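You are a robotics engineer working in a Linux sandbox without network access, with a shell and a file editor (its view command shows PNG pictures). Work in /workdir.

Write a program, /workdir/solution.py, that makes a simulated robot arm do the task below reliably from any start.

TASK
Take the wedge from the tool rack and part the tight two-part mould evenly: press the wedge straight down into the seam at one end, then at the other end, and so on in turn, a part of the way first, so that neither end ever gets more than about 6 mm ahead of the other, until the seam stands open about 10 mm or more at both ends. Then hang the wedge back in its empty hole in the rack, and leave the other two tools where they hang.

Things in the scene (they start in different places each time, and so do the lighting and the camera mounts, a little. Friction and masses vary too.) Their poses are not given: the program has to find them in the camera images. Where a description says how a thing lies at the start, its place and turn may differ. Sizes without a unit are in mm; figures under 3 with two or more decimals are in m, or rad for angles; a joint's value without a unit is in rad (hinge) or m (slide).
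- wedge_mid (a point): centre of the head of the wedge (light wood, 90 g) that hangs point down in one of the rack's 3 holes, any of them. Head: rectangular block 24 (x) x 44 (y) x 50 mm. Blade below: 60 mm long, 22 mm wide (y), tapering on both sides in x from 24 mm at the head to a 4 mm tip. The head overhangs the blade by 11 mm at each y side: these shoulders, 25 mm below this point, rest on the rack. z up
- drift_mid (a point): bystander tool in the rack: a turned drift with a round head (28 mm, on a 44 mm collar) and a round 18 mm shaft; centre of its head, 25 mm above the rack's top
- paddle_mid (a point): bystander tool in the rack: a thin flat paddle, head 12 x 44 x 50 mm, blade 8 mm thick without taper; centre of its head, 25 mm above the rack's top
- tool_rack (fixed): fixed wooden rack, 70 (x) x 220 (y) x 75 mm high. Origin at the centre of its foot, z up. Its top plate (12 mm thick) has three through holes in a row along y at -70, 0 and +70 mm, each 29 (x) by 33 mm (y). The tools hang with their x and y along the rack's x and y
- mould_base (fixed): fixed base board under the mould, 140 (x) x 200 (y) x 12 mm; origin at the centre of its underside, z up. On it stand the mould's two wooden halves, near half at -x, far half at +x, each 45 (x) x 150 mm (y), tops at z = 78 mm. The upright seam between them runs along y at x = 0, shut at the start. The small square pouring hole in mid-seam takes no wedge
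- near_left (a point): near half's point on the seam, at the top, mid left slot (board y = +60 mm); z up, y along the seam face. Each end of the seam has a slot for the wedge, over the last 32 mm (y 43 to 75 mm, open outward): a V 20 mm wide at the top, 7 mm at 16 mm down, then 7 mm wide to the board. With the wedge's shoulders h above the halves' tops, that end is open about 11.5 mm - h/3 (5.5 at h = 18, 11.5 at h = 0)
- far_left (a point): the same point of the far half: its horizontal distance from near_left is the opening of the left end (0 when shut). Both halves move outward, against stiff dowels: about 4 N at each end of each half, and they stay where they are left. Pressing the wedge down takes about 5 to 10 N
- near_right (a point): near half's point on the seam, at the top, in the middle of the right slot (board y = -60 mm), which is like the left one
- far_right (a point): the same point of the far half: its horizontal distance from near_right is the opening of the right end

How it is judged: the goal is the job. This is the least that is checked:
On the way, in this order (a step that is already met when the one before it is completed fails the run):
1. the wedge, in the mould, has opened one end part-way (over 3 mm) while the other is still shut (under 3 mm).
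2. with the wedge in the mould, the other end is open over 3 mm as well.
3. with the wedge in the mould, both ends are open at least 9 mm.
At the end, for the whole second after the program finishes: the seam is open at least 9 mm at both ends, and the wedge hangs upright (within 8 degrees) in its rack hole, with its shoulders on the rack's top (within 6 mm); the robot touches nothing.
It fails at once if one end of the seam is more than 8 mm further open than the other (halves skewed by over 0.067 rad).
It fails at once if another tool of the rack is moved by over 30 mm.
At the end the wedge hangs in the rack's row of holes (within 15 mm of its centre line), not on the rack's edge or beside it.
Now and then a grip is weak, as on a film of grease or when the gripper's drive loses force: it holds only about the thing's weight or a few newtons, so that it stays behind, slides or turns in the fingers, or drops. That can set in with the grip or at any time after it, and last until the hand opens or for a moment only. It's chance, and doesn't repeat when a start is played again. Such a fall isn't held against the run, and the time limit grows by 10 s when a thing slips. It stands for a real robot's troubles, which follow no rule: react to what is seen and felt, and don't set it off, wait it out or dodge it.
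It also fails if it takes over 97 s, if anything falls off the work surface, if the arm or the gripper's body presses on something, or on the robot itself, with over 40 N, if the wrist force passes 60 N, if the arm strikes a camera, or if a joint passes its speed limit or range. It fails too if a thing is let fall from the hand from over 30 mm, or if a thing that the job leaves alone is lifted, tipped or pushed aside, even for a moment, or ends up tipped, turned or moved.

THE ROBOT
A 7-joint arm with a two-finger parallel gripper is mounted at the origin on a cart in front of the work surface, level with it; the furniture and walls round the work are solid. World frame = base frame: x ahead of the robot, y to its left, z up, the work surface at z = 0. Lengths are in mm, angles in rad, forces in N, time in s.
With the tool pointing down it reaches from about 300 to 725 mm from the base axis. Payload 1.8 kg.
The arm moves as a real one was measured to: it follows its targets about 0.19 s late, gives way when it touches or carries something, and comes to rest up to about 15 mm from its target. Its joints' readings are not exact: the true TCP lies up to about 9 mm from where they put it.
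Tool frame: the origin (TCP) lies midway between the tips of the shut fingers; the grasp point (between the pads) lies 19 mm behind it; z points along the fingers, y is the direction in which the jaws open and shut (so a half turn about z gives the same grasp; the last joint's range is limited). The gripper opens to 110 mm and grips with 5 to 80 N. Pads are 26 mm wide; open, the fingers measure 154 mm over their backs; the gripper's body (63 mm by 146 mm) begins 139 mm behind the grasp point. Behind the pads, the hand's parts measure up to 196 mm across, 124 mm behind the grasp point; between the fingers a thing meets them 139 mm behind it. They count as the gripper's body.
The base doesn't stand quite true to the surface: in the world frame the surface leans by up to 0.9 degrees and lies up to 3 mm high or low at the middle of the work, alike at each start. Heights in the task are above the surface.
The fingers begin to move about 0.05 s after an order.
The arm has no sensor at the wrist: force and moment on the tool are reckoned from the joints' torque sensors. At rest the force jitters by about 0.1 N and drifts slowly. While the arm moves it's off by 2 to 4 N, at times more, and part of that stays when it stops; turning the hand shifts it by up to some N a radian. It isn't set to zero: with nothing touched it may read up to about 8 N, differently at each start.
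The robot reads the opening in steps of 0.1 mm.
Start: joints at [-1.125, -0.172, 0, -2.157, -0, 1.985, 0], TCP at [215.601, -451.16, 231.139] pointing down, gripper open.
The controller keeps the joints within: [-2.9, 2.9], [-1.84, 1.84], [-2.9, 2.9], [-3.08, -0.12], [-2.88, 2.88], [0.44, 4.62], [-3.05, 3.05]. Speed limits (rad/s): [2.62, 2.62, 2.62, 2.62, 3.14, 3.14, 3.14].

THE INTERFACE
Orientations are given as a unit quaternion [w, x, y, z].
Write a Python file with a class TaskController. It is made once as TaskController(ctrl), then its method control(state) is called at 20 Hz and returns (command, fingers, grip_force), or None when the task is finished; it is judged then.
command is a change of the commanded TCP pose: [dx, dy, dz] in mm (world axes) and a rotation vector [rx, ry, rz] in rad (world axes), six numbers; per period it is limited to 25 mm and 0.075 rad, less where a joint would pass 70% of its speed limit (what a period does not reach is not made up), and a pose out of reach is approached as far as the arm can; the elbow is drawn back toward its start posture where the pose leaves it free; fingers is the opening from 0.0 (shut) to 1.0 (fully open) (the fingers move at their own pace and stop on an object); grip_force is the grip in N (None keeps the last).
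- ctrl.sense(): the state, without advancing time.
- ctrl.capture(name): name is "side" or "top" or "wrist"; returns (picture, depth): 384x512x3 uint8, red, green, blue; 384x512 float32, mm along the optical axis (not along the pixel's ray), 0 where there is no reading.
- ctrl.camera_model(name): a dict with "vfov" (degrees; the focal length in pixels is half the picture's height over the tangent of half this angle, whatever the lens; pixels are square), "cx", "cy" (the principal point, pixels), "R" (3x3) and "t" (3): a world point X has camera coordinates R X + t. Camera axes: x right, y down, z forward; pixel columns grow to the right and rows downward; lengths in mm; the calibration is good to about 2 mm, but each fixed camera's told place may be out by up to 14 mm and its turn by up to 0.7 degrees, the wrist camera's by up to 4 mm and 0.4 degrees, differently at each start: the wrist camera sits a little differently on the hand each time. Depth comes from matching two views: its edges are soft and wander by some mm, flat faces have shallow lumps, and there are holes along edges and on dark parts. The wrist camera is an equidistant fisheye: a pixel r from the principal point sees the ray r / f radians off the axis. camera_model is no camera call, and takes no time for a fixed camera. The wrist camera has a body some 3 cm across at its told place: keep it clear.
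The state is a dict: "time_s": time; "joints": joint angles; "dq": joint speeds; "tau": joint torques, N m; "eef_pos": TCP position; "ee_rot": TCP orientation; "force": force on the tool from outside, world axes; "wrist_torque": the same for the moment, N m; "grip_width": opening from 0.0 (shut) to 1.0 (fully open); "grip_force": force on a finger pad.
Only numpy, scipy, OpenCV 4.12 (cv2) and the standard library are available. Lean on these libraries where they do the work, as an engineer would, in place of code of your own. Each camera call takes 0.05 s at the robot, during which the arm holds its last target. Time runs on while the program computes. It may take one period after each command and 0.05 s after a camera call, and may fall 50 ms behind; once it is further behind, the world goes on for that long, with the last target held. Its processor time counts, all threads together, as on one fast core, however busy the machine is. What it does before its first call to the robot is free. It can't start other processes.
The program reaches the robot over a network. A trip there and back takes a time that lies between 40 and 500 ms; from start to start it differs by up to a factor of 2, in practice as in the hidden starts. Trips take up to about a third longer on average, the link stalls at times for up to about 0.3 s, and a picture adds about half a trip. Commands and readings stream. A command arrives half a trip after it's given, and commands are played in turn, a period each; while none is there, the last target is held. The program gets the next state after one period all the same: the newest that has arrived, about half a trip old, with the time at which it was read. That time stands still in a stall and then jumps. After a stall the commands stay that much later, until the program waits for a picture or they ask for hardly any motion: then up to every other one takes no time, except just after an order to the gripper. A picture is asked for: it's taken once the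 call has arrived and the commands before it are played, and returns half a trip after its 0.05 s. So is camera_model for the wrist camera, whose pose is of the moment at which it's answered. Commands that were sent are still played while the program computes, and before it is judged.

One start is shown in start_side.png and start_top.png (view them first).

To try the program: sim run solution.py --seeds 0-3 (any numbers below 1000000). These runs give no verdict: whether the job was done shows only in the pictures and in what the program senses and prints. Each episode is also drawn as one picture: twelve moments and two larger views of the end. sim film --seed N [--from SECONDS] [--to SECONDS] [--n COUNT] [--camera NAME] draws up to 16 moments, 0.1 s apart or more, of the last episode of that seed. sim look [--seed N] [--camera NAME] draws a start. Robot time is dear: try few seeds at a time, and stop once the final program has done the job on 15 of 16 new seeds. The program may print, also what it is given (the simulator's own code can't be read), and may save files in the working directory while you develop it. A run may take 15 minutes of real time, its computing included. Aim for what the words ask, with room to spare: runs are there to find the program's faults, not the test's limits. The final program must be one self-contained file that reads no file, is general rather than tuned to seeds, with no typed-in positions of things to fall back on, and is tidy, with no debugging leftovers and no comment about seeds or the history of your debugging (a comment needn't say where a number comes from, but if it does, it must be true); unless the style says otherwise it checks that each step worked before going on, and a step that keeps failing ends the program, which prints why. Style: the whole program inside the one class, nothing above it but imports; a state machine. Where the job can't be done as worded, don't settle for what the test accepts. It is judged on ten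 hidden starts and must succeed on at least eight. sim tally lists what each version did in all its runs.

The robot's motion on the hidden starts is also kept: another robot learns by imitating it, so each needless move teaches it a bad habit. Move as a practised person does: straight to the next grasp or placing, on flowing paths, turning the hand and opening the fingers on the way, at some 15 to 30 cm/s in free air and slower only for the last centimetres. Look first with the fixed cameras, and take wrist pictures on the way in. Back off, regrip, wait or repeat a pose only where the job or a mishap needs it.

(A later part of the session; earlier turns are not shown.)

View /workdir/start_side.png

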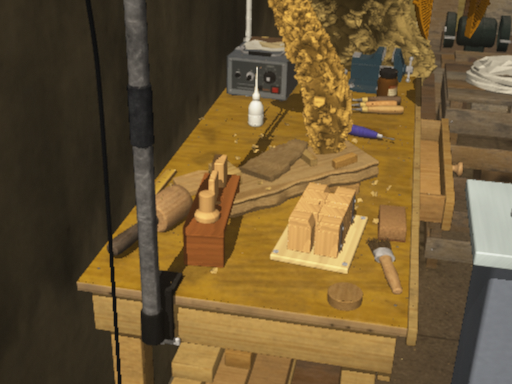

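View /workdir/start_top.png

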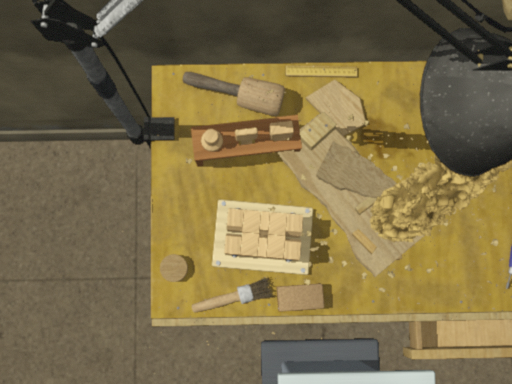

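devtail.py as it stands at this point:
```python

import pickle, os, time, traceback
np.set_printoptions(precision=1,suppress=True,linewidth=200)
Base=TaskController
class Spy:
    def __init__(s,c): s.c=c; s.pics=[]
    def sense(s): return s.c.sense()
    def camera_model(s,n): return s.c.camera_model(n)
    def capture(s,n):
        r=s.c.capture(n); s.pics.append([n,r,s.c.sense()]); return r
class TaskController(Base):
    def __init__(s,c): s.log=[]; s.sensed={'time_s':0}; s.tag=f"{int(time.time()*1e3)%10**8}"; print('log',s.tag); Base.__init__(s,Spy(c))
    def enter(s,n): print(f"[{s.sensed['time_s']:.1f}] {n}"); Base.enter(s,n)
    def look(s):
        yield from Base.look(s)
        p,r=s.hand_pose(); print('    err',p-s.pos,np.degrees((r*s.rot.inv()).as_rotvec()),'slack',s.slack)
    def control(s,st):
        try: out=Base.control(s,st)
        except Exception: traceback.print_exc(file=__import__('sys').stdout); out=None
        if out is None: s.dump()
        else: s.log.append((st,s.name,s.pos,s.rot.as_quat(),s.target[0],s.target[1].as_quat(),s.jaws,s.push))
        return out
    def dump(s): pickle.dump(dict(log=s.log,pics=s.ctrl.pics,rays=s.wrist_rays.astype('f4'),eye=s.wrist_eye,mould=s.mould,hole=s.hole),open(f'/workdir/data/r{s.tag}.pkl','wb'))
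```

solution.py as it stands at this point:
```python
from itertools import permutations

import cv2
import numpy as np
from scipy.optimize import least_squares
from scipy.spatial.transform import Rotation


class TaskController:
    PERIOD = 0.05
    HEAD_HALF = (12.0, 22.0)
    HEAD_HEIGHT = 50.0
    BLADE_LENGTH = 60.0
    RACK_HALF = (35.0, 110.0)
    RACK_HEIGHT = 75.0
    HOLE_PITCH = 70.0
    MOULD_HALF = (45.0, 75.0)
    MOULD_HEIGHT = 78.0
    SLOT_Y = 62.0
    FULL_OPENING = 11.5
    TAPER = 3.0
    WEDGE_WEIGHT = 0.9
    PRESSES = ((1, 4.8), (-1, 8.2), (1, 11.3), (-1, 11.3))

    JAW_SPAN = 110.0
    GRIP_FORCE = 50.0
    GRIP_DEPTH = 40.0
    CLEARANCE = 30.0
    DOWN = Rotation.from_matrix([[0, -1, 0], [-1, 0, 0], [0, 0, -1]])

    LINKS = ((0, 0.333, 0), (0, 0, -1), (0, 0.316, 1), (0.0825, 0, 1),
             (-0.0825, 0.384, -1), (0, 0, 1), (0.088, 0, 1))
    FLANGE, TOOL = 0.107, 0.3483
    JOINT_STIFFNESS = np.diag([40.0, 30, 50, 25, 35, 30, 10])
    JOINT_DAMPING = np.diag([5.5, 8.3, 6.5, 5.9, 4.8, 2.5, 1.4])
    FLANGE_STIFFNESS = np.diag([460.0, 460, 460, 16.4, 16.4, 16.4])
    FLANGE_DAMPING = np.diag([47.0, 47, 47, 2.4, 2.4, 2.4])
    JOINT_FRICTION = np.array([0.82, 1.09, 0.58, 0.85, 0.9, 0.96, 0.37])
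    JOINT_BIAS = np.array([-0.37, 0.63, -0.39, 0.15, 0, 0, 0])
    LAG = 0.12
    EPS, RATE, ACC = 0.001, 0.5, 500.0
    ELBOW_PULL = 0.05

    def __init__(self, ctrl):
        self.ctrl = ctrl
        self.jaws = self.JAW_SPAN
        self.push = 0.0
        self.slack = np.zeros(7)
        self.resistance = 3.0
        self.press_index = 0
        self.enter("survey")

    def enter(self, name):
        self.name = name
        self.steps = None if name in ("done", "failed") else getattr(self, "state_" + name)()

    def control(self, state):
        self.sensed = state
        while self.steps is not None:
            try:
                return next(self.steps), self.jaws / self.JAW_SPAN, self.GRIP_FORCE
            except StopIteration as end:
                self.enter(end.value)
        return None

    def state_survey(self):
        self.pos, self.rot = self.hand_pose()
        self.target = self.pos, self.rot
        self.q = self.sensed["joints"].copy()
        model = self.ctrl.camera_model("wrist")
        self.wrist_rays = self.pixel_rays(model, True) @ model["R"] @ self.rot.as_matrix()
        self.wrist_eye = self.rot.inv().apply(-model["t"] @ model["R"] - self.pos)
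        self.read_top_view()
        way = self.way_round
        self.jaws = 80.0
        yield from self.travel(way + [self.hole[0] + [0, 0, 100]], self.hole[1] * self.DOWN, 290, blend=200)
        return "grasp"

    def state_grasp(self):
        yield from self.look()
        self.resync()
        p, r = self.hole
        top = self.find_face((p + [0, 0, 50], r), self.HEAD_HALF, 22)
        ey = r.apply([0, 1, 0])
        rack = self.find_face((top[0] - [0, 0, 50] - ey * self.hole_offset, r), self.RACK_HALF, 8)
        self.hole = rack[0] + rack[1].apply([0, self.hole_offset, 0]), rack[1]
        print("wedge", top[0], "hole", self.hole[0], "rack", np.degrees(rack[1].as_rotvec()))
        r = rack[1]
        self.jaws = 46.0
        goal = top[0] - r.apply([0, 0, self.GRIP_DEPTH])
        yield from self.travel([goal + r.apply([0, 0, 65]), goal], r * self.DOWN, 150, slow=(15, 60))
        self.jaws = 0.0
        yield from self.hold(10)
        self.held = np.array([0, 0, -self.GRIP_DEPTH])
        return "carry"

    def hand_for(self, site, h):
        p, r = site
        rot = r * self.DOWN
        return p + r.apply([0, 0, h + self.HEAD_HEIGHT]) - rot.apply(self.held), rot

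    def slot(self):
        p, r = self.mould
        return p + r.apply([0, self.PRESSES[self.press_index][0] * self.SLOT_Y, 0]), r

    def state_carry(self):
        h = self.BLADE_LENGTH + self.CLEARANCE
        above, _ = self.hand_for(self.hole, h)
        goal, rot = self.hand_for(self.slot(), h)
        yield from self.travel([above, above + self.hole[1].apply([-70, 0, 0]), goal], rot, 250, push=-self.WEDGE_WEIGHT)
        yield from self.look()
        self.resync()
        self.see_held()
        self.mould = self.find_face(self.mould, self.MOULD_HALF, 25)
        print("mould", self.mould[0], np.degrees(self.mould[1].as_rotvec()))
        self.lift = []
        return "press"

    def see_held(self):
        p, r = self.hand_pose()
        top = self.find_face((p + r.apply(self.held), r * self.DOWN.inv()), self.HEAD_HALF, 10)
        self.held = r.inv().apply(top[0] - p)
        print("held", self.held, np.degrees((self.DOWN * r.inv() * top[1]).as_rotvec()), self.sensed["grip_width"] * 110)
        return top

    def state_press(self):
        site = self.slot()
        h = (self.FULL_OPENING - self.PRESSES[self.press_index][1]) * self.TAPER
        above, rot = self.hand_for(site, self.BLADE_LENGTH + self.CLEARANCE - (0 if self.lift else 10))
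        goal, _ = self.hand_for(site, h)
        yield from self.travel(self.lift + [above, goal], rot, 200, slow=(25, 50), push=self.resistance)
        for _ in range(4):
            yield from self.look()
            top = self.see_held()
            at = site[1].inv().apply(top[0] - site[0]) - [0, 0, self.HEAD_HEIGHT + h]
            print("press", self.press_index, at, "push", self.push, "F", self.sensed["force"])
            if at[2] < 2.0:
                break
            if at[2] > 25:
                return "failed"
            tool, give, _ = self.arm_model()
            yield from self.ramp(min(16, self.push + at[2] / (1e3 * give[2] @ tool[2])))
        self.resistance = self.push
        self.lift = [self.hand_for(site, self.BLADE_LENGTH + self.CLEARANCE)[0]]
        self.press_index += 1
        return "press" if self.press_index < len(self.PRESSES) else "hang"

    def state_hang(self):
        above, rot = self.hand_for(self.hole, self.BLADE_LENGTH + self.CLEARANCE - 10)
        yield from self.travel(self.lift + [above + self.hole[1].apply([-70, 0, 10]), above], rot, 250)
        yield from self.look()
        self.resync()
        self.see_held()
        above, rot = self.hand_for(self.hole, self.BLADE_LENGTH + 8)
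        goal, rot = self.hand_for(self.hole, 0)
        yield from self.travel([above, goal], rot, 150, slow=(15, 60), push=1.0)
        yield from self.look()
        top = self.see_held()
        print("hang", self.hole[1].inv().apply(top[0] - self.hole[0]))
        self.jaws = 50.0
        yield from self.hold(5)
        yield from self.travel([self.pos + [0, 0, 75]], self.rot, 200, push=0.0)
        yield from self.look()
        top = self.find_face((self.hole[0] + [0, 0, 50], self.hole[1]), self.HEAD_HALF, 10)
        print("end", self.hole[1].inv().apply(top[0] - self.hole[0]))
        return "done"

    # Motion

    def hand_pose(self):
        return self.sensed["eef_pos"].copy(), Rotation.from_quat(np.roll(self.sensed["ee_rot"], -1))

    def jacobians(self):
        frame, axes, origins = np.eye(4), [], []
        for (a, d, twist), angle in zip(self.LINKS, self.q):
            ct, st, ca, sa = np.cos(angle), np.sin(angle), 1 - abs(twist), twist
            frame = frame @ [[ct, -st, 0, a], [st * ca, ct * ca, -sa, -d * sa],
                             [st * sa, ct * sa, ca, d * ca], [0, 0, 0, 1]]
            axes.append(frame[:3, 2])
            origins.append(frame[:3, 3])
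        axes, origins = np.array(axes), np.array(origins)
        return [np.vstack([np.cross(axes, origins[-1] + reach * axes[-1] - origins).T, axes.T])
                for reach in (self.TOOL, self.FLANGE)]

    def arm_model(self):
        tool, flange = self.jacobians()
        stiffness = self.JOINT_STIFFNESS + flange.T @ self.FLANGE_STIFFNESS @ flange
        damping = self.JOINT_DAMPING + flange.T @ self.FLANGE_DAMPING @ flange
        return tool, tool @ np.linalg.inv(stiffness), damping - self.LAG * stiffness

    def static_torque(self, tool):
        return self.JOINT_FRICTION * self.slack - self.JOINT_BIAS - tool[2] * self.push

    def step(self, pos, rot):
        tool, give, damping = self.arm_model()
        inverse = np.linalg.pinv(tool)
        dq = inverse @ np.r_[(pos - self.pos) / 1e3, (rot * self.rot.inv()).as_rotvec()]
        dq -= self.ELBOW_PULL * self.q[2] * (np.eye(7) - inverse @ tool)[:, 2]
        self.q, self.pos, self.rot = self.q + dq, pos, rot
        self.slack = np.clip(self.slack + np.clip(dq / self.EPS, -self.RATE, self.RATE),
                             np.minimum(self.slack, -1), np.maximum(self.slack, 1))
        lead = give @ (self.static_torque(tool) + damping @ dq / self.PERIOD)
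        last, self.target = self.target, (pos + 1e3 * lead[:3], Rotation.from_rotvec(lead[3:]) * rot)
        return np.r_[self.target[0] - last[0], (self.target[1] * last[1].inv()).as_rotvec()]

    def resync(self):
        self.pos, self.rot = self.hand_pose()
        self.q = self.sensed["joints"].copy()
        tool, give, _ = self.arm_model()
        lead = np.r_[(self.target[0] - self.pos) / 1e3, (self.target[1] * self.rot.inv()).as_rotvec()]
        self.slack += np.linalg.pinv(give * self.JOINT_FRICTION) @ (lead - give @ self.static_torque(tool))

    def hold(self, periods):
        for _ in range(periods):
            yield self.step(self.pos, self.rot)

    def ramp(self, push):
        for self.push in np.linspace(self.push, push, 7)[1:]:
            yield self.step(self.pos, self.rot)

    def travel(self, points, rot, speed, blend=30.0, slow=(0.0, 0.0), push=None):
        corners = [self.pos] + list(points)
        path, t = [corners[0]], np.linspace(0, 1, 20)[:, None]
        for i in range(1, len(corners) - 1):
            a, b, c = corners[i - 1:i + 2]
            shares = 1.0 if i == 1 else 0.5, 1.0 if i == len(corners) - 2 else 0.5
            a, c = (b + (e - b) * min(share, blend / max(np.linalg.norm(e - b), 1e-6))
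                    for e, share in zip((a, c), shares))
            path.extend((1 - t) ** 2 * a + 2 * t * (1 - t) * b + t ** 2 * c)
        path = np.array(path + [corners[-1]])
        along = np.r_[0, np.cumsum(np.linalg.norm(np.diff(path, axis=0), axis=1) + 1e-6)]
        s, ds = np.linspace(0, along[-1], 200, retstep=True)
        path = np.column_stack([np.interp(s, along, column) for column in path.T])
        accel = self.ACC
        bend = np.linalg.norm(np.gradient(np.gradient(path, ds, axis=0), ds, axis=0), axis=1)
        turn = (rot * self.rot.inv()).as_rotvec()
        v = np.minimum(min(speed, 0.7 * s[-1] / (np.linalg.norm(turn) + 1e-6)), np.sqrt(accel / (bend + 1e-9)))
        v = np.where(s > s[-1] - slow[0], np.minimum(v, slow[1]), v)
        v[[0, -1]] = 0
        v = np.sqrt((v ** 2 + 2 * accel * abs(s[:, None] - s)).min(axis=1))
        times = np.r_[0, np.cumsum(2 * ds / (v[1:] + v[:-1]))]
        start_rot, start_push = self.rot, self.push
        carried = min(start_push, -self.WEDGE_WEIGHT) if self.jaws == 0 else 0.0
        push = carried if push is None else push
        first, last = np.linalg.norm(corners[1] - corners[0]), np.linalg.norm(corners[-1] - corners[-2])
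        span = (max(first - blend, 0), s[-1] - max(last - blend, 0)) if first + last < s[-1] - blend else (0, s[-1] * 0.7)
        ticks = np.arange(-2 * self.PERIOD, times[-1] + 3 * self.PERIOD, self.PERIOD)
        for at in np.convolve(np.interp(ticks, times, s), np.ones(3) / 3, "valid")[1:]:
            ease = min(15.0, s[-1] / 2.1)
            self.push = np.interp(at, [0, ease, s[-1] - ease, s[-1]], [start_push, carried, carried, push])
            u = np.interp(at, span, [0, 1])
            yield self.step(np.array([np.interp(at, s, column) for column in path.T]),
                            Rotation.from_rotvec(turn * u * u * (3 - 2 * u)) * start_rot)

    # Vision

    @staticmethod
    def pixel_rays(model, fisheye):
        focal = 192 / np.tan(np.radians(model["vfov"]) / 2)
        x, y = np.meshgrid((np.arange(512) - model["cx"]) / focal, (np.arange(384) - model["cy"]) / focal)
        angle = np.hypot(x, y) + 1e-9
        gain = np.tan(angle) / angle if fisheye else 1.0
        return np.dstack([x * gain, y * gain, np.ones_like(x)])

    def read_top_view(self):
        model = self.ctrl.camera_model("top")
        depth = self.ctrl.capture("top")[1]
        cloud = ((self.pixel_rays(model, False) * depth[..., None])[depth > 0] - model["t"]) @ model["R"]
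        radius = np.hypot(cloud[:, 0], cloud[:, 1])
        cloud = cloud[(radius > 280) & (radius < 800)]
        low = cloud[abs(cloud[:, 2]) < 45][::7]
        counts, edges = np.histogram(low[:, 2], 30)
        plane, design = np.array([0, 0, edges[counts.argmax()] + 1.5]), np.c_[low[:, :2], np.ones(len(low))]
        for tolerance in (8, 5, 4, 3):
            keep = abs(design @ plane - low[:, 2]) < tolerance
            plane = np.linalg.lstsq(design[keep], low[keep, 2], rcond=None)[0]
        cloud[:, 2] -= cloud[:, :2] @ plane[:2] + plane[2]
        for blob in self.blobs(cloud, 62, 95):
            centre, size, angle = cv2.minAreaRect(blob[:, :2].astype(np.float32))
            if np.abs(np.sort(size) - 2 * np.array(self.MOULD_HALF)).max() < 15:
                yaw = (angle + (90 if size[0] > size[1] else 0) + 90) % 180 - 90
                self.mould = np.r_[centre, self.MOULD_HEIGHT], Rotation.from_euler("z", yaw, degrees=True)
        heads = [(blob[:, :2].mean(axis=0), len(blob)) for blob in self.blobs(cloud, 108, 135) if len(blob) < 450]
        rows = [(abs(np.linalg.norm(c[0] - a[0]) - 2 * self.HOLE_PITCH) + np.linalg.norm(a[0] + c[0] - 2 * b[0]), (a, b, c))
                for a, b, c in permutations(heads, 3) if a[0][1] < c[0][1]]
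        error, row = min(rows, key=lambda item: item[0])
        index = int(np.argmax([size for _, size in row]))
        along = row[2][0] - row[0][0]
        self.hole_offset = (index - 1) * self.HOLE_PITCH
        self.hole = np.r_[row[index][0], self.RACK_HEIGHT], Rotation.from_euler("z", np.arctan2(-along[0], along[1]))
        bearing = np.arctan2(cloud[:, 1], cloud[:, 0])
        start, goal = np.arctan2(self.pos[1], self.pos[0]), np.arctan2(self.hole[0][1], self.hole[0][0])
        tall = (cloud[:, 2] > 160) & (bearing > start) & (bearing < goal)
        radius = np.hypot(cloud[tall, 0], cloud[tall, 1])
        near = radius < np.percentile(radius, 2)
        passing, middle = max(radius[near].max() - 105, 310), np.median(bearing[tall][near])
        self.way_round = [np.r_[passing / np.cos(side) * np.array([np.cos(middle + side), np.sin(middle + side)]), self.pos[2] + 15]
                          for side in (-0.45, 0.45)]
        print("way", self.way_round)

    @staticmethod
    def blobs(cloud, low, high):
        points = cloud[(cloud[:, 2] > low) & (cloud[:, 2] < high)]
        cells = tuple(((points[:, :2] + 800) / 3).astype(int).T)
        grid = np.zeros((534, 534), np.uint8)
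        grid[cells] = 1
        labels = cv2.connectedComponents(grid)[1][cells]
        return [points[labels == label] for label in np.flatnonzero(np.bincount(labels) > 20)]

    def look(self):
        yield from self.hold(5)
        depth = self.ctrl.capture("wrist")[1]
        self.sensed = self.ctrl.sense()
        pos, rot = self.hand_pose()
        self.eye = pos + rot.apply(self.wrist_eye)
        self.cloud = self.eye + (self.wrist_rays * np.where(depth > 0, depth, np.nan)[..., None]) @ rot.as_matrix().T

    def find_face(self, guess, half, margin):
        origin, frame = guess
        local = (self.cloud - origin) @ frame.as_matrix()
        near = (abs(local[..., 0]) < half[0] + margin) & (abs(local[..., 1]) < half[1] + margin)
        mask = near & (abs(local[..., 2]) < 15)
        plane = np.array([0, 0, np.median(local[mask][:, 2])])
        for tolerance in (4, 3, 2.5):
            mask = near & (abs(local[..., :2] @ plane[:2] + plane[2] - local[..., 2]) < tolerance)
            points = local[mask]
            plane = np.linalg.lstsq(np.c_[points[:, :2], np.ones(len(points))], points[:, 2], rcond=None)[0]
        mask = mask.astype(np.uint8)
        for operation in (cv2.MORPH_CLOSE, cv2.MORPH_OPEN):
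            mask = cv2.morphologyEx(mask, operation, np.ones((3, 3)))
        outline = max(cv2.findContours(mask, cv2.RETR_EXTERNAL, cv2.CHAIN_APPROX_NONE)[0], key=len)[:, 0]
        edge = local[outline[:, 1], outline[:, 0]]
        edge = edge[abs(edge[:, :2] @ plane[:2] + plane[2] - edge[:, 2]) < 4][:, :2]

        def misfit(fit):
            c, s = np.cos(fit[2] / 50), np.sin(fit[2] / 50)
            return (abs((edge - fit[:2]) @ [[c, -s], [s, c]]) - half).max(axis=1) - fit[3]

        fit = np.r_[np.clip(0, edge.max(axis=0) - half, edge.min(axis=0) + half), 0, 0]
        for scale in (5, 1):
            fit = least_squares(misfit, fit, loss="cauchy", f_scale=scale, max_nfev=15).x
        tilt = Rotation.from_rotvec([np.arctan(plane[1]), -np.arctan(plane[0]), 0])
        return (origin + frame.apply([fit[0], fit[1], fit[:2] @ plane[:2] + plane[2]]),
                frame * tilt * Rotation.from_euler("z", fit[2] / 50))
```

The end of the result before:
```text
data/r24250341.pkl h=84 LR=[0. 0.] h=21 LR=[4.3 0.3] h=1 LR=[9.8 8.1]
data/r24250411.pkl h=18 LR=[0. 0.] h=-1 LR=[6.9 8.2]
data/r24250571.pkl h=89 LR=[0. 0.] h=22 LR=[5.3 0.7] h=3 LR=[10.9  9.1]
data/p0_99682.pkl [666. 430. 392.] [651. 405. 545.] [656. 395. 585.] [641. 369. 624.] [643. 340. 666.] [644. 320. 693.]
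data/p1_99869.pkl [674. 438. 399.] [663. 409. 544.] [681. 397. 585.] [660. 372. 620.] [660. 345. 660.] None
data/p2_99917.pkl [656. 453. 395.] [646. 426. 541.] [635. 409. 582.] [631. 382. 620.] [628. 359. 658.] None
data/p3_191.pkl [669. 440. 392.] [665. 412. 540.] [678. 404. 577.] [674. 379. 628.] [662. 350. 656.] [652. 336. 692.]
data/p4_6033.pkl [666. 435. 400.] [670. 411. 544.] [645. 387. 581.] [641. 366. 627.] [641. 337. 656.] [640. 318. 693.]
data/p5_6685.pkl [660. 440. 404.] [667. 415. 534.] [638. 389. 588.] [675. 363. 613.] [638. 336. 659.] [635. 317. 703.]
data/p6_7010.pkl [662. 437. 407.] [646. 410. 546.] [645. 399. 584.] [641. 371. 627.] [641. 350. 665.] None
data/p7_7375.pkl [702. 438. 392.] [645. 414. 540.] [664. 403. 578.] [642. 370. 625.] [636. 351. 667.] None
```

```bash
cd /workdir; python - <<'E'
s=open('solution.py').read()
a=s.index("    def __init__");b=s.index("    # Motion")
s=s[:a]+'''    def __init__(self, ctrl):
        self.ctrl = ctrl
        self.jaws = self.JAW_SPAN      # ordered opening, mm
        self.push = 0.0                # downward force that the hand is to exert, N
        self.slack = np.zeros(7)       # each joint's friction, as a signed share of its full value
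        self.resistance = 2.5          # push with which the wedge reaches its depth, N
        self.presses_done = 0
        self.mould_measured = False
        self.holding = False
        self.setbacks = {}
        self.enter("survey")

    def enter(self, name):
        self.name = name
        self.steps = None if name in ("done", "failed") else getattr(self, "state_" + name)()

    def control(self, state):
        self.sensed = state
        while self.steps is not None:
            try:
                return next(self.steps), self.jaws / self.JAW_SPAN, self.GRIP_FORCE
            except StopIteration as end:
                self.enter(end.value)
        return None

    def retry(self, reason, next_state):
        """Counts a setback; the same one too often ends the program."""
        self.setbacks[reason] = self.setbacks.get(reason, 0) + 1
        if self.setbacks[reason] > self.MAX_SETBACKS:
            print("Giving up:", reason)
            return "failed"
        print("Recovering:", reason)
        return next_state

    # States

    def state_survey(self):
        """Finds the mould, the wedge and the obstacles from above, and swings round to the rack."""
        self.pos, self.rot = self.hand_pose()
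        self.target = self.pos, self.rot
        self.q = self.sensed["joints"].copy()
        model = self.ctrl.camera_model("wrist")
        self.wrist_rays = self.pixel_rays(model, True) @ model["R"] @ self.rot.as_matrix()
        self.wrist_eye = self.rot.inv().apply(-model["t"] @ model["R"] - self.pos)
        self.read_top_view()
        self.jaws = 80.0
        yield from self.travel(self.way_round + [self.hole[0] + [0, 0, 92]], self.hole[1] * self.DOWN, 290, blend=200)
        return "sight"

    def state_sight(self):
        """Measures the wedge and the rack from close by."""
        yield from self.look()
        top = self.find_face(self.shifted(self.hole, z=self.HEAD_HEIGHT), self.HEAD_HALF, 22)
        hole = top and self.find_hole((top[0] - [0, 0, self.HEAD_HEIGHT], self.hole[1]))
        if hole is None:
            return self.retry("the wedge is not seen in the rack", "sight")
        self.hole = self.site = hole
        self.wedge = top[0], hole[1]
        return "grasp"

    def state_grasp(self):
        """Grips the head of the upright wedge across its thickness."""
        goal = self.shifted(self.wedge, z=-self.GRIP_DEPTH)[0]
        above = self.shifted(self.wedge, z=20)[0]
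        way = [above] if self.pos[2] > above[2] else []
        self.jaws = 46.0 if way else self.jaws
        yield from self.travel(way + [goal], self.wedge[1] * self.DOWN, 150, slow=(12, 60))
        if not (yield from self.close_jaws(2 * self.HEAD_HALF[0])):
            return self.retry("the grip did not take", "regrip")
        self.held = np.array([0, 0, -self.GRIP_DEPTH]), self.DOWN.inv()
        if not self.mould_measured:
            return "carry"
        return "press" if self.presses_done < len(self.PRESSES) else "stow"

    def state_carry(self):
        """Brings the wedge above the first slot and measures the mould from there."""
        yield from self.bring(self.slot(), self.BLADE_LENGTH + self.CLEARANCE)
        if not (yield from self.check_held()):
            return self.retry("the wedge slipped out of the hand", "search")
        mould = self.find_face(self.mould, self.MOULD_HALF, 25)
        if mould is None:
            return self.retry("the mould is not seen", "carry")
        self.mould, self.mould_measured = mould, True
        return "press"

    def state_press(self):
        """Presses the wedge into the next slot, to the depth that gives the planned opening."""
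        slot, opening = self.slot(), self.PRESSES[self.presses_done][1]
        height = (self.FULL_OPENING - opening) * self.TAPER
        extra = 1.5 if height == 0 else 0.0
        yield from self.bring(slot, height, self.resistance + extra)
        for _ in range(4):
            before = self.held
            if not (yield from self.check_held(settled=False)):
                return self.retry("the wedge slipped out of the hand", "search")
            x, y, short = self.offset_from(slot, height)
            print("press", self.presses_done, np.array([x, y, short]), self.push, self.sensed["force"])
            in_slot = abs(x) < 9 and height + short < 44
            if in_slot and short < 2.0:
                self.presses_done += 1
            if in_slot and not self.grip_sound(before):
                return self.retry("the wedge slid in the fingers", "regrip")
            if in_slot and short < 2.0:
                self.resistance = self.push - extra + short * self.stiffness()
                return "press" if self.presses_done < len(self.PRESSES) else "stow"
            if not in_slot or self.push >= self.MAX_PUSH:
                break
            yield from self.ramp(min(self.MAX_PUSH, self.push + short * self.stiffness()))
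        yield from self.bring(slot, self.BLADE_LENGTH + self.CLEARANCE)
        return self.retry("the wedge does not go into the slot", "press")

    def state_stow(self):
        """Brings the wedge above its hole and measures the rack afresh."""
        yield from self.bring(self.hole, self.BLADE_LENGTH + 18)
        if not (yield from self.check_held()):
            return self.retry("the wedge slipped out of the hand", "search")
        hole = self.find_hole(self.hole)
        print("hole shift", hole and hole[0] - self.hole[0])
        if hole is not None:
            self.hole = hole[0], self.hole[1]
        return "hang"

    def state_hang(self):
        """Lowers the wedge until its shoulders rest on the rack."""
        yield from self.bring(self.hole, 0.0, push=0.5)
        if not (yield from self.check_held(settled=False)):
            return self.retry("the wedge slipped out of the hand", "search")
        print("hang", self.offset_from(self.hole, 0.0))
        if self.offset_from(self.hole, 0.0)[2] > 8:
            return self.retry("the wedge does not go into its hole", "stow")
        return "release"

    def state_release(self):
        """Lets go, withdraws and checks that the wedge hangs in its hole."""
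        self.jaws, self.holding = 50.0, False
        yield from self.ramp(0.0)
        yield from self.travel([self.shifted(self.hole, z=80)[0]], self.rot, 200)
        yield from self.look()
        top = self.find_face(self.shifted(self.hole, z=self.HEAD_HEIGHT), self.HEAD_HALF, 10)
        print("end", top and self.hole[1].inv().apply(top[0] - self.hole[0]))
        if top is None or not self.hangs(top):
            return self.retry("the wedge does not hang in its hole", "search")
        return "done"

    def state_regrip(self):
        """Opens the fingers round the wedge, which the slot or the hole holds up, for a fresh grip."""
        guess = self.held_pose() if self.holding else self.wedge
        yield from self.ramp(0.0)
        self.jaws, self.holding = 34.0, False
        yield from self.look()
        top = self.find_face(guess, self.HEAD_HALF, 10)
        if top is None:
            return self.retry("the wedge is not between the fingers", "search")
        self.wedge = top[0], self.leaning(self.site[1], top[1])
        return "grasp"

    def state_search(self):
        self.holding = False
        self.jaws = 80.0
        yield from self.travel([np.r_[self.pos[:2], 200.0]], self.rot, 150)
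        yield from self.look()
        return "failed"

    # Handling the wedge

    @staticmethod
    def shifted(pose, x=0.0, y=0.0, z=0.0):
        return pose[0] + pose[1].apply([x, y, z]), pose[1]

    @staticmethod
    def leaning(upright, seen):
        """The upright orientation, leaning as the seen one does if that is more than noise."""
        lean = np.cross(upright.apply([0, 0, 1]), seen.apply([0, 0, 1]))
        return Rotation.from_rotvec(lean) * upright if np.linalg.norm(lean) > 0.05 else upright

    def slot(self):
        return self.shifted(self.mould, y=self.PRESSES[self.presses_done][0] * self.SLOT_Y)

    def held_pose(self):
        """World pose of the top of the held wedge."""
        pos, rot = self.hand_pose()
        return pos + rot.apply(self.held[0]), rot * self.held[1]

    def hand_for(self, site, height):
        """Hand pose that holds the wedge upright with its shoulders this high above a site."""
        rot = site[1] * self.held[1].inv()
        return self.shifted(site, z=height + self.HEAD_HEIGHT)[0] - rot.apply(self.held[0]), rot

    def offset_from(self, site, height):
        return site[1].inv().apply(self.shifted(self.held_pose(), z=-self.HEAD_HEIGHT)[0] - site[0]) - [0, 0, height]

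    def hangs(self, top):
        x, y, z = self.hole[1].inv().apply(top[0] - self.hole[0])
        return max(abs(x), abs(y)) < 12 and abs(z - self.HEAD_HEIGHT) < 5

    def bring(self, site, height, push=None):
        """Draws the wedge straight out of its present site and takes it to a height at another."""
        clear, way = self.BLADE_LENGTH + self.CLEARANCE, []
        goal, rot = self.hand_for(site, height)
        if np.linalg.norm(site[0] - self.site[0]) > 40:
            way.append(self.hand_for(self.site, clear)[0])
            if any(np.linalg.norm(end[0] - self.hole[0]) < 40 for end in (site, self.site)):
                way.append(self.hand_for(self.shifted(self.hole, x=-70), clear)[0])
            if height < self.BLADE_LENGTH:
                way.append(self.hand_for(site, clear)[0])
        elif self.offset_from(site, 0.0)[2] > self.BLADE_LENGTH + 12 > height:
            way.append(self.hand_for(site, self.BLADE_LENGTH + 8)[0])
        self.site = site
        yield from self.travel(way + [goal], rot, 240, slow=(0, 0) if push is None else (22, 55), push=push)

    def close_jaws(self, width):
        """Shuts the fingers; true once they are felt to hold something of this width firmly."""
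        self.jaws = 0.0
        for _ in range(30):
            yield from self.hold(1)
            if self.sensed["grip_force"] > 0.7 * self.GRIP_FORCE:
                break
        self.holding = self.sensed["grip_force"] > 0.7 * self.GRIP_FORCE and abs(self.jaw_gap() - width) < 7
        return self.holding

    def jaw_gap(self):
        return self.sensed["grip_width"] * self.JAW_SPAN

    def check_held(self, settled=True):
        """Measures how the wedge sits in the fingers; false if it is gone."""
        if self.jaw_gap() > self.EMPTY_GAP:
            yield from self.look(settled)
        if self.jaw_gap() <= self.EMPTY_GAP:
            return False
        top = self.find_face(self.held_pose(), self.HEAD_HALF, 12, reach=35)
        if top is None:
            return False
        pos, rot = self.hand_pose()
        self.held = rot.inv().apply(top[0] - pos), self.leaning(self.DOWN.inv(), rot.inv() * top[1])
        print("    held", self.held[0], np.degrees((self.DOWN * rot.inv() * top[1]).as_rotvec()), round(self.jaw_gap(), 1), round(self.sensed["grip_force"], 1))
        return True

    def grip_sound(self, before):
        """Whether the wedge still sits firmly, deeply and straight in the fingers."""
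        return (abs(self.held[0][2] - before[0][2]) < 6 and -self.held[0][2] > self.GRIP_DEPTH - 12
                and (self.held[1] * self.DOWN).magnitude() < 0.1
                and self.sensed["grip_force"] > 0.5 * self.GRIP_FORCE)

'''+s[b:]
s=s.replace("(1, 11.3), (-1, 11.3)","(1, 11.5), (-1, 11.5)").replace("    CLEARANCE = 30.0\n","    CLEARANCE = 26.0\n    EMPTY_GAP = 12.0\n    MAX_PUSH = 16.0\n    MAX_SETBACKS = 3\n")
s=s.replace("""    def hold(self""","""    def stiffness(self):
        tool, give, _ = self.arm_model()
        return 1e-3 / (give[2] @ tool[2])

    def hold(self""")
s=s.replace("if self.jaws == 0 else","if self.holding else")
s=s.replace("""        for at in np.convolve(np.interp(ticks, times, s), np.ones(3) / 3, "valid")[1:]:
""","""        plan = np.convolve(np.interp(ticks, times, s), np.ones(3) / 3, "valid")
        tick, pace = 0.0, 1.0
        while tick < len(plan) - 1 and pace > 0.1:
            if self.holding and self.jaw_gap() <= self.EMPTY_GAP:
                pace -= 0.2
            tick += pace
            at = np.interp(tick, np.arange(len(plan)), plan)
""")
s=s.replace("def look(self):\n        yield from self.hold(5)","def look(self, free=True):\n        yield from self.hold(5)")
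s=s.replace("""rot.as_matrix().T

""","""rot.as_matrix().T
        if free:
            self.resync()

    def find_hole(self, guess):
        rack = self.find_face(self.shifted(guess, y=-self.hole_offset), self.RACK_HALF, 8)
        return rack and self.shifted(rack, y=self.hole_offset)

""")
s=s.replace("guess, half, margin):","guess, half, margin, reach=15.0):")
s=s.replace("""        mask = near & (abs(local[..., 2]) < 15)
        plane = np.array([0, 0, np.median(local[mask][:, 2])])
        for tolerance in (4, 3, 2.5):
""","""        counts, levels = np.histogram(local[near][:, 2], np.arange(-reach, reach + 1, 2.0))
        counts = np.convolve(counts, np.ones(3), "same")
        if counts.max() < 200:
            return None
        plane = np.array([0, 0, levels[counts.argmax()] + 1])
        for tolerance in (5, 4, 3, 2.5):
""")
open('solution.py','w').write(s)
s=open('devtail.py').read()
a=s.index("    def look");b=s.index("    def control")
s=s[:a]+"""    def resync(s):
        p,r=s.hand_pose(); print('    err',p-s.pos,np.degrees((r*s.rot.inv()).as_rotvec())); Base.resync(s)
"""+s[b:]
s=s.replace("Base.enter(s,n)","Base.enter(s,n); s.log and s.dump()")
open('devtail.py','w').write(s)
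E
cat > meas.py <<'E'
Dev=TaskController
class TaskController(Dev):
    def enter(s,n): Dev.enter(s,'meas' if n=='done' and s.name!='meas' else n)
    def state_meas(s):
        s.jaws=110.; yield from s.travel([s.shifted(s.mould,y=85,z=80)[0]],s.mould[1]*s.DOWN,250); yield from s.look()
        p,r=s.mould;L=((s.cloud-p)@r.as_matrix()).reshape(-1,3)
        L=L[(abs(L[:,0])<65)&(abs(L[:,1])<72)&(abs(L[:,2])<10)];L=L[abs(L[:,2]-np.median(L[:,2]))<3]
        E=[]
        for y in np.arange(-68,69,3):
            if abs(y)<14 or 39<abs(y)<47: continue
            x=L[abs(L[:,1]-y)<1.5,0]
            if len(x)<60: continue
            m=(x.min()+x.max())/2;c=[np.percentile(k,[3,97]).mean() for k in (x[x<m],x[x>m])]
            E.append((y,c[1]-c[0]-45-(8.8 if abs(y)>43 else 0),m))
        E=np.array(E);print('GAP L,R',np.polyval(np.polyfit(E[:,0],E[:,1],1),[60,-60]),'mid',E[abs(E[:,0])<43,1].mean().round(1),'shift',E[:,2].mean().round(1))
        return 'done'
E
./go 3-10 meas.py
```

```text
seed 3: ran (33.79 s, 0.12 s of it while the program computed)
  peaks (forces smoothed over 0.04 s; joint_speed as a share of its limit): {'wrist_N': 6.5, 'joint_speed': 0.49}
  printed:
    log 24458798
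    [0.0] survey
    way [array([ 294.6, -214.8,  247. ]), array([351.4,  97.3, 247. ])]
    [4.7] sight
        err [-0.7  0.3 -0.7] [-0.  -0.1  0.1]
    [5.7] grasp
    [7.4] carry
        err [-0.8 -0.9  0.1] [-0.  -0.1 -0.1]
        held [ -3.   -0.9 -40.9] [ 0.7 -0.1 -1.4] 21.8 50.0
    [10.2] press
        held [ -3.2  -1.1 -40.9] [ 0.3 -0.4 -3.5] 21.8 50.0
    press 0 [-0.3  0.8  0.2] 2.5 [ 1.6 -0.4  3.4]
    [12.4] press
        held [ -3.1  -1.  -40.9] [ 0.7  0.1 -1.9] 21.8 50.0
    press 1 [ 0.1  0.  -0.7] 2.5887913000434826 [ 1.9 -1.3  3.8]
    [15.7] press
        held [ -3.1  -1.1 -40.9] [ 0.2 -0.5 -3.4] 21.8 50.0
    press 2 [ 0.3  0.6 -0.8] 3.668478774491279 [ 1.3 -0.6  6.8]
    [19.1] press
        held [ -3.3  -0.8 -40.9] [ 0.6 -0.9 -2. ] 21.8 50.0
    press 3 [-0.2  0.6 -1.3] 3.2261703942114996 [ 1.5 -0.9  4.9]
    [22.6] stow
        err [ 1.4 -1.9 -1.2] [ 0.   0.  -0.1]
        held [ -2.9  -1.  -40.8] [ 0.4 -0.3 -2.5] 21.8 50.0
    hole shift [-1.1  2.3 -0.8]
    [25.7] hang
        held [ -3.2  -1.1 -40.9] [ 0.4 -0.6 -3. ] 21.8 50.0
    hang [-1.4  1.4 -0.9]
    [27.9] release
        err [-1.2 -0.2  2.9] [-0.  -0.1 -0. ]
    end [-1.4 -0.2 49.1]
    [30.1] meas
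        err [-1.7  0.8  0. ] [-0.1 -0.1  0.1]
    GAP L,R [10.   9.8] mid 10.0 shift 1.8
    [32.2] done
seed 4: ran (36.04 s, 0.12 s of it while the program computed)
  peaks (forces smoothed over 0.04 s; joint_speed as a share of its limit): {'wrist_N': 6.36, 'joint_speed': 0.47}
  printed:
    log 24458792
    [0.0] survey
    way [array([ 285.2, -200.4,  247. ]), array([334.3,  98.8, 247. ])]
    [4.9] sight
        err [-0.3  0.4 -0.4] [-0.1 -0.2  0.1]
    [6.1] grasp
    [8.0] carry
        err [-1.  -1.1  0.4] [-0.  -0.1 -0. ]
        held [ -2.5  -1.4 -38.9] [ 0.5  0.1 -5.9] 21.8 50.0
    [11.1] press
        held [ -2.7  -1.3 -39. ] [ 0.6  0.5 -5.2] 21.8 50.0
    press 0 [ 0.5  0.9 -0.4] 2.5 [-4.4  1.4  3.6]
    [13.5] press
        held [ -2.7  -1.5 -38.9] [ 0.6  0.1 -5.8] 21.8 50.0
    press 1 [ 0.8  0.9 -0.6] 2.279035064532392 [-4.4  0.4  3. ]
    [16.8] press
        held [ -2.5  -1.4 -39. ] [ 0.6 -0.2 -5.6] 21.8 50.0
    press 2 [ 0.8  0.8 -1.1] 3.427773389053624 [-5.2  1.8  6.3]
    [20.3] press
        held [ -2.7  -1.6 -39. ] [ 0.5  0.4 -5.5] 21.8 50.0
    press 3 [ 0.7  1.2 -1.1] 2.7631792673195195 [-3.9  0.3  2.5]
    [23.9] stow
        err [ 0.2  1.2 -1.5] [-0.1 -0.   0. ]
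        held [ -2.6  -0.5 -38.9] [ 0.6 -0.6  0.2] 21.8 50.0
    hole shift [-1.6  1.4 -1.7]
    [27.3] hang
        held [ -2.7  -1.6 -39. ] [ 0.4 -0.3 -5.2] 21.8 50.0
    hang [ 0.3  0.1 -0.7]
    [29.7] release
        err [-0.6 -0.9  4.2] [-0.  -0.1 -0. ]
    end [-0.6 -2.2 49.3]
    [32.0] meas
        err [-1.6  0.5  0.5] [ 0.1 -0.1  0.1]
    GAP L,R [10.3  9.6] mid 10.1 shift 1.7
    [34.4] done
seed 5: ran (34.34 s, 0.13 s of it while the program computed)
  peaks (forces smoothed over 0.04 s; joint_speed as a share of its limit): {'wrist_N': 7.47, 'joint_speed': 0.5}
  printed:
    log 24458792
    [0.0] survey
    way [array([ 292.4, -208.2,  247. ]), array([344.8,  99.6, 247. ])]
    [4.6] sight
        err [-0.3  0.7 -0.9] [ 0.  -0.2  0.1]
    [5.5] grasp
    [7.2] carry
        err [-0.7 -1.   0.6] [-0.  -0.2 -0. ]
        held [ -2.4  -0.2 -41.6] [ 0.7  0.2 -2.4] 21.8 50.0
    [10.2] press
        held [ -4.3  -0.3 -37.1] [-4.6  0.3 -3. ] 21.6 50.0
    press 0 [ 0.1 -1.  -5.7] 2.499999999999997 [ 1.5 -2.7  2.3]
    [12.2] press
        held [ -4.2  -0.2 -37.1] [-4.5 -0.  -2.4] 21.6 50.0
    press 1 [1.5 2.1 3. ] -0.8936793154024616 [-0.4 -3.9  2.8]
        held [ -4.   -0.3 -37.2] [-4.5  0.2 -2.6] 21.6 50.0
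    press 1 [1.  1.6 1.9] 0.9389222486900337 [ 2.  -4.1  2.6]
    [16.6] press
        held [ -4.1  -0.2 -37.2] [-4.7  0.4 -2.6] 21.6 50.0
    press 2 [ 0.4  0.6 -1.2] 3.5808086839898325 [ 1.6 -5.5  8.4]
    [19.9] press
        held [ -4.2  -0.2 -37.2] [-4.4  0.1 -2.5] 21.6 50.0
    press 3 [ 0.4  0.8 -2.3] 2.8724315509638907 [ 1.5 -4.5  2.9]
    [23.3] stow
        err [ 1.4 -1.3 -1.3] [ 0.  0. -0.]
        held [ -4.2  -0.2 -37.1] [-4.5 -0.3 -2.2] 21.6 50.0
    hole shift [-1.7  1.7 -1.2]
    [26.4] hang
        held [ -4.2  -0.4 -37.1] [-4.1 -0.2 -2.9] 21.6 50.0
    hang [-0.5  1.2 -0.2]
    [28.5] release
        err [-0.4 -1.5  4. ] [-0.2 -0.1 -0. ]
    end [-1.2 -0.4 49.5]
    [30.5] meas
        err [-1.3  0.4  0.2] [ 0.  -0.1  0. ]
    GAP L,R [10.7  9.7] mid 10.1 shift 1.8
    [32.8] done
seed 6: ran (32.96 s, 0.13 s of it while the program computed)
  peaks (forces smoothed over 0.04 s; joint_speed as a share of its limit): {'wrist_N': 5.91, 'joint_speed': 0.48}
  printed:
    log 24458808
    [0.0] survey
    way [array([ 294.2, -211.9,  247. ]), array([348.8,  98.8, 247. ])]
    [4.3] sight
        err [ 0.8  1.6 -0.9] [ 0.1 -0.2  0.2]
    [5.4] grasp
    [7.0] carry
        err [-0.7 -0.7 -0.1] [-0.  -0.1 -0.1]
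        held [ -2.2  -0.1 -40.6] [ 0.8  0.2 -3.5] 21.8 50.0
    [9.9] press
        held [ -2.3  -0.1 -40.7] [ 0.7 -0.  -3.2] 21.8 50.0
    press 0 [-0.1  0.7 -1.7] 2.5 [0.3 2.3 3.5]
    [11.9] press
        held [ -2.4   0.6 -40.7] [ 0.7  0.3 -0.1] 21.8 50.0
    press 1 [-0.3  0.1 -0.9] 1.476912342736353 [-0.1  2.8  4.6]
    [15.2] press
        held [ -2.2   0.4 -40.7] [ 0.5 -0.1 -1.1] 21.8 50.0
    press 2 [ 0.6  0.6 -0.7] 2.4218935522443585 [-1.5  2.7  8. ]
    [18.5] press
        held [ -2.1   0.1 -40.7] [ 0.5  0.3 -2.8] 21.8 50.0
    press 3 [ 0.7  1.6 -1.1] 2.003529805110038 [0.4 3.3 3.7]
    [21.9] stow
        err [ 1.3 -1.1 -1.9] [-0.2  0.   0. ]
        held [ -2.3   0.4 -40.6] [ 0.6 -0.1 -0.2] 21.8 50.0
    hole shift [-1.3  2.8 -1.7]
    [24.9] hang
        held [ -2.2   0.  -40.6] [ 0.7  0.  -3.1] 21.8 50.0
    hang [ 0.1 -0.3 -0.3]
    [26.9] release
        err [-0.9  0.6  3.2] [ 0.  -0.1  0.1]
    end [-0.1 -1.9 49.6]
    [29.0] meas
        err [-0.9  0.2  0.1] [-0.  -0.1 -0. ]
    GAP L,R [10.2 10.4] mid 10.4 shift 2.5
    [31.4] done
seed 7: ran (31.31 s, 0.47 s of it while the program computed)
  peaks (forces smoothed over 0.04 s; joint_speed as a share of its limit): {'wrist_N': 6.72, 'joint_speed': 0.48}
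  printed:
    log 24483528
    [0.0] survey
    way [array([ 298.2, -211.4,  247. ]), array([351. , 102.2, 247. ])]
    [4.5] sight
        err [-0.3  0.4 -1.1] [ 0.  -0.1  0.1]
    [5.3] grasp
    [6.9] carry
        err [-1.1 -1.  -0.3] [-0.  -0.1 -0.1]
        held [ -2.2  -2.  -41.2] [ 0.6  0.5 -0.6] 21.8 50.0
    [9.4] press
        held [ -2.4  -3.  -41.2] [ 0.6 -0.1 -6.8] 21.8 50.0
    press 0 [ 0.8  0.6 -0.7] 2.5 [ 1.6 -3.   3.7]
    [11.2] press
        held [ -2.7  -1.4 -41.2] [0.5 0.1 0.2] 21.8 50.0
    press 1 [-0.9  0.3 -0.8] 2.0781911444889647 [ 1.1 -5.   2.5]
    [14.3] press
        held [ -2.6  -1.5 -41.3] [ 0.  -0.3  0.6] 21.8 50.0
    press 2 [ 0.1  0.5 -0.3] 3.1195237366366446 [-0.4 -4.7  7.2]
    [17.5] press
        held [ -2.4  -1.5 -41.3] [ 0.6 -0.   0.2] 21.8 50.0
    press 3 [-0.   0.1 -0.7] 2.9446378670906572 [-0.2 -4.7  6.3]
    [20.7] stow
        err [ 1.1 -0.9 -1.9] [-0.   0.1 -0. ]
        held [ -2.4  -1.5 -41.2] [ 0.6 -0.4 -0. ] 21.8 50.0
    hole shift [-1.3  1.4 -0.4]
    [23.8] hang
        held [ -2.4  -1.7 -41.3] [ 0.4 -0.3  0.3] 21.8 50.0
    hang [-1.3  2.  -0.5]
    [25.8] release
        err [-1.4  0.6  4.2] [ 0.  -0.1  0.1]
    end [-1.4  0.4 49.2]
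    [27.8] meas
        err [-1.4  0.2  0.2] [-0.1 -0.2  0.1]
    GAP L,R [10.6 10.5] mid 10.5 shift 1.9
    [29.8] done
seed 8: ran (43.53 s, 0.92 s of it while the program computed)
  peaks (forces smoothed over 0.04 s; joint_speed as a share of its limit): {'wrist_N': 34.93, 'joint_speed': 0.48}
  printed:
    log 24484195
    [0.0] survey
    way [array([ 292.5, -213.7,  247. ]), array([349.2,  96.3, 247. ])]
    [4.7] sight
        err [ 0.5  1.3 -0.2] [ 0.  -0.2  0.1]
    [6.0] grasp
    [7.7] carry
        err [-0.3 -0.5 -0.3] [-0.  -0.1 -0.1]
        held [ -2.5  -1.8 -40.8] [0.8 0.9 0.1] 21.8 50.0
    [10.8] press
        held [ -2.5  -1.7 -40.9] [ 0.7  0.2 -0.9] 21.8 50.0
    press 0 [-0.   0.7 -1.1] 2.5 [-0.6  1.8  5.5]
    [13.1] press
        held [ -2.6  -1.6 -40.9] [ 0.5  0.1 -0.6] 21.8 50.0
    press 1 [ 0.2 -0.4 -1.1] 1.861473725376812 [-1.4  0.9  4.6]
    [16.4] press
        held [ -2.4  -2.5 -40.9] [ 0.5  0.1 -4. ] 21.8 50.0
    press 2 [ 1.5  0.4 -0.5] 2.68627038591338 [-2.7  2.4  9. ]
    [19.9] press
        held [ -2.7  -1.8 -40.9] [ 0.3  0.2 -0.6] 21.8 50.0
    press 3 [-0.1  1.  -1.2] 2.387492519983381 [-1.3  2.5  6.1]
    [23.5] stow
        err [ 1.4 -1.1 -1.6] [-0.2 -0.   0. ]
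        held [ -2.5  -2.  -40.8] [ 0.5  0.1 -0.5] 21.8 50.0
    hole shift [-0.9 -8.3 -1.4]
    [26.6] hang
        held [ -2.7  -1.8 -41.3] [ 0.2  0.8 -0.6] 22.1 50.0
    hang [ 4.1  1.8 57. ]
    Recovering: the wedge does not go into its hole
    [28.9] stow
        err [-0.5  0.2  1. ] [ 0.  -0.  -0.1]
        held [ -2.5  -1.9 -40.8] [ 0.7  0.3 -0.9] 21.8 50.0
    hole shift [ 0.1 -9.  -0.7]
    [31.0] hang
        held [ -2.6  -1.8 -41.3] [ 0.4  0.6 -0.7] 22.1 50.0
    hang [ 3.1  1.1 58.9]
    Recovering: the wedge does not go into its hole
    [33.2] stow
        err [-0.4  0.1  0.9] [-0. -0. -0.]
        held [ -2.5  -1.7 -40.8] [ 0.7 -0.1 -1. ] 21.8 50.0
    hole shift [ 0.4 -8.9 -0.1]
    [35.2] hang
        held [ -2.6  -1.8 -41.3] [ 0.7  0.9 -0.9] 22.1 50.0
    hang [ 4.4  0.5 59. ]
    Recovering: the wedge does not go into its hole
    [37.6] stow
        err [-0.2 -0.5  0.9] [ 0. -0. -0.]
        held [ -2.5  -1.7 -40.9] [ 0.7  0.1 -0.2] 21.8 50.0
    hole shift [ 0.5 -8.9 -0.1]
    [39.5] hang
        held [ -2.5  -1.6 -41.3] [ 0.9  1.4 -0.6] 22.1 50.0
    hang [ 6.1  1.1 59.1]
    Giving up: the wedge does not go into its hole
    [41.9] failed
seed 9: ran (35.46 s, 0.42 s of it while the program computed)
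  peaks (forces smoothed over 0.04 s; joint_speed as a share of its limit): {'wrist_N': 6.24, 'joint_speed': 0.47}
  printed:
    log 24486399
    [0.0] survey
    way [array([ 308.6, -212.2,  247. ]), array([358. , 109.8, 247. ])]
    [4.8] sight
        err [ 0.3  1.  -0.2] [ 0.  -0.2  0.1]
    [5.9] grasp
    [7.7] carry
        err [-0.9 -0.6 -0.3] [-0.  -0.1 -0.1]
        held [ -3.2   0.7 -40.3] [ 0.3 -0.7 -2.7] 21.8 50.0
    [10.7] press
        held [ -3.    0.7 -40.3] [ 0.5 -0.5 -2.7] 21.8 50.0
    press 0 [ 0.8  0.3 -0.8] 2.5 [-1.7 -2.9  2.1]
    [13.0] press
        held [ -3.4   0.6 -40.3] [ 0.3 -0.5 -2.4] 21.8 50.0
    press 1 [ 0.4  1.1 -0.5] 2.0156878558087676 [-2.5 -2.5  1.4]
    [16.3] press
        held [ -3.3   0.6 -40.3] [ 0.2 -0.1 -2.6] 21.8 50.0
    press 2 [ 1.1  0.7 -1. ] 3.219255753964946 [-2.5 -2.6  5.3]
    [19.9] press
        held [ -3.5   0.7 -40.3] [ 0.2 -0.3 -2.2] 21.8 50.0
    press 3 [ 0.3  1.1 -1.3] 2.633080942015546 [-2.3 -1.2  0.9]
    [23.6] stow
        err [ 1.  -0.6 -2. ] [-0.1  0.  -0. ]
        held [ -3.5   0.6 -40.2] [ 0.3 -0.5 -3. ] 21.8 50.0
    hole shift [-1.   0.4 -1.7]
    [26.9] hang
        held [ -3.3   0.6 -40.3] [ 0.4 -0.3 -2.8] 21.8 50.0
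    hang [-1.   1.7 -0.7]
    [29.0] release
        err [-1.2  0.7  4.2] [ 0.1 -0.1 -0. ]
    end [-1.5 -0.3 49.5]
    [31.3] meas
        err [-1.   0.4  0.2] [-0.  -0.1  0.1]
    GAP L,R [10.3  9.2] mid 9.7 shift 1.5
    [33.8] done
seed 10: ran (35.26 s, 0.57 s of it while the program computed)
  peaks (forces smoothed over 0.04 s; joint_speed as a share of its limit): {'wrist_N': 5.95, 'joint_speed': 0.51}
  printed:
    log 24486293
    [0.0] survey
    way [array([ 295.3, -206.3,  247. ]), array([345.2, 103.1, 247. ])]
    [4.7] sight
        err [-1.   0.4 -0.1] [-0.1 -0.   0.1]
    [5.9] grasp
    [7.7] carry
        err [-1.  -1.1 -0.1] [-0.  -0.1 -0.1]
        held [ -2.3  -2.8 -40.2] [ 0.7 -0.3  0.6] 21.8 50.0
    [10.7] press
        held [ -2.2  -3.  -40.2] [ 0.6  0.1 -0.8] 21.8 50.0
    press 0 [-0.3  0.3 -0.6] 2.5 [1.  5.7 6.8]
    [12.9] press
        held [ -2.4  -3.1 -40.2] [ 0.6 -0.1  0.2] 21.8 50.0
    press 1 [ 0.   0.8 -0.8] 2.135598028311598 [1.  4.5 5.5]
    [16.1] press
        held [ -2.3  -3.  -40.3] [0.5 0.2 0.1] 21.8 50.0
    press 2 [ 0.4  0.6 -0.8] 3.1548772033093773 [0.1 5.4 9.8]
    [19.6] press
        held [ -2.5  -2.7 -40.2] [ 0.3 -0.3  0.3] 21.8 50.0
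    press 3 [-0.2  1.2 -1.2] 2.673223691650979 [1.3 5.7 5.9]
    [23.1] stow
        err [ 1.2 -2.9 -1.5] [ 0.   0.1 -0.1]
        held [ -2.5  -2.7 -40.1] [ 0.4 -0.2 -0.1] 21.8 50.0
    hole shift [-0.7  1.  -0.6]
    [26.6] hang
        held [ -2.3  -2.9 -40.1] [ 0.8  0.  -0.6] 21.8 50.0
    hang [-1.6  0.1 -1. ]
    [29.0] release
        err [-1.  -1.   2.6] [-0.1 -0.1 -0. ]
    end [-0.2 -1.6 48.9]
    [31.1] meas
        err [-1.5  0.3  0.3] [ 0.  -0.1  0.1]
    GAP L,R [10.5  9.5] mid 10.1 shift 2.5
    [33.6] done
seed 3 drawn, picture: /workdir/pics/film_27_3.png
seed 4 drawn, picture: /workdir/pics/film_27_4.png
seed 5 drawn, picture: /workdir/pics/film_27_5.png
seed 6 drawn, picture: /workdir/pics/film_27_6.png
seed 7 drawn, picture: /workdir/pics/film_27_7.png
seed 8 drawn, picture: /workdir/pics/film_27_8.png
seed 9 drawn, picture: /workdir/pics/film_27_9.png
seed 10 drawn, picture: /workdir/pics/film_27_10.png
8 run
```

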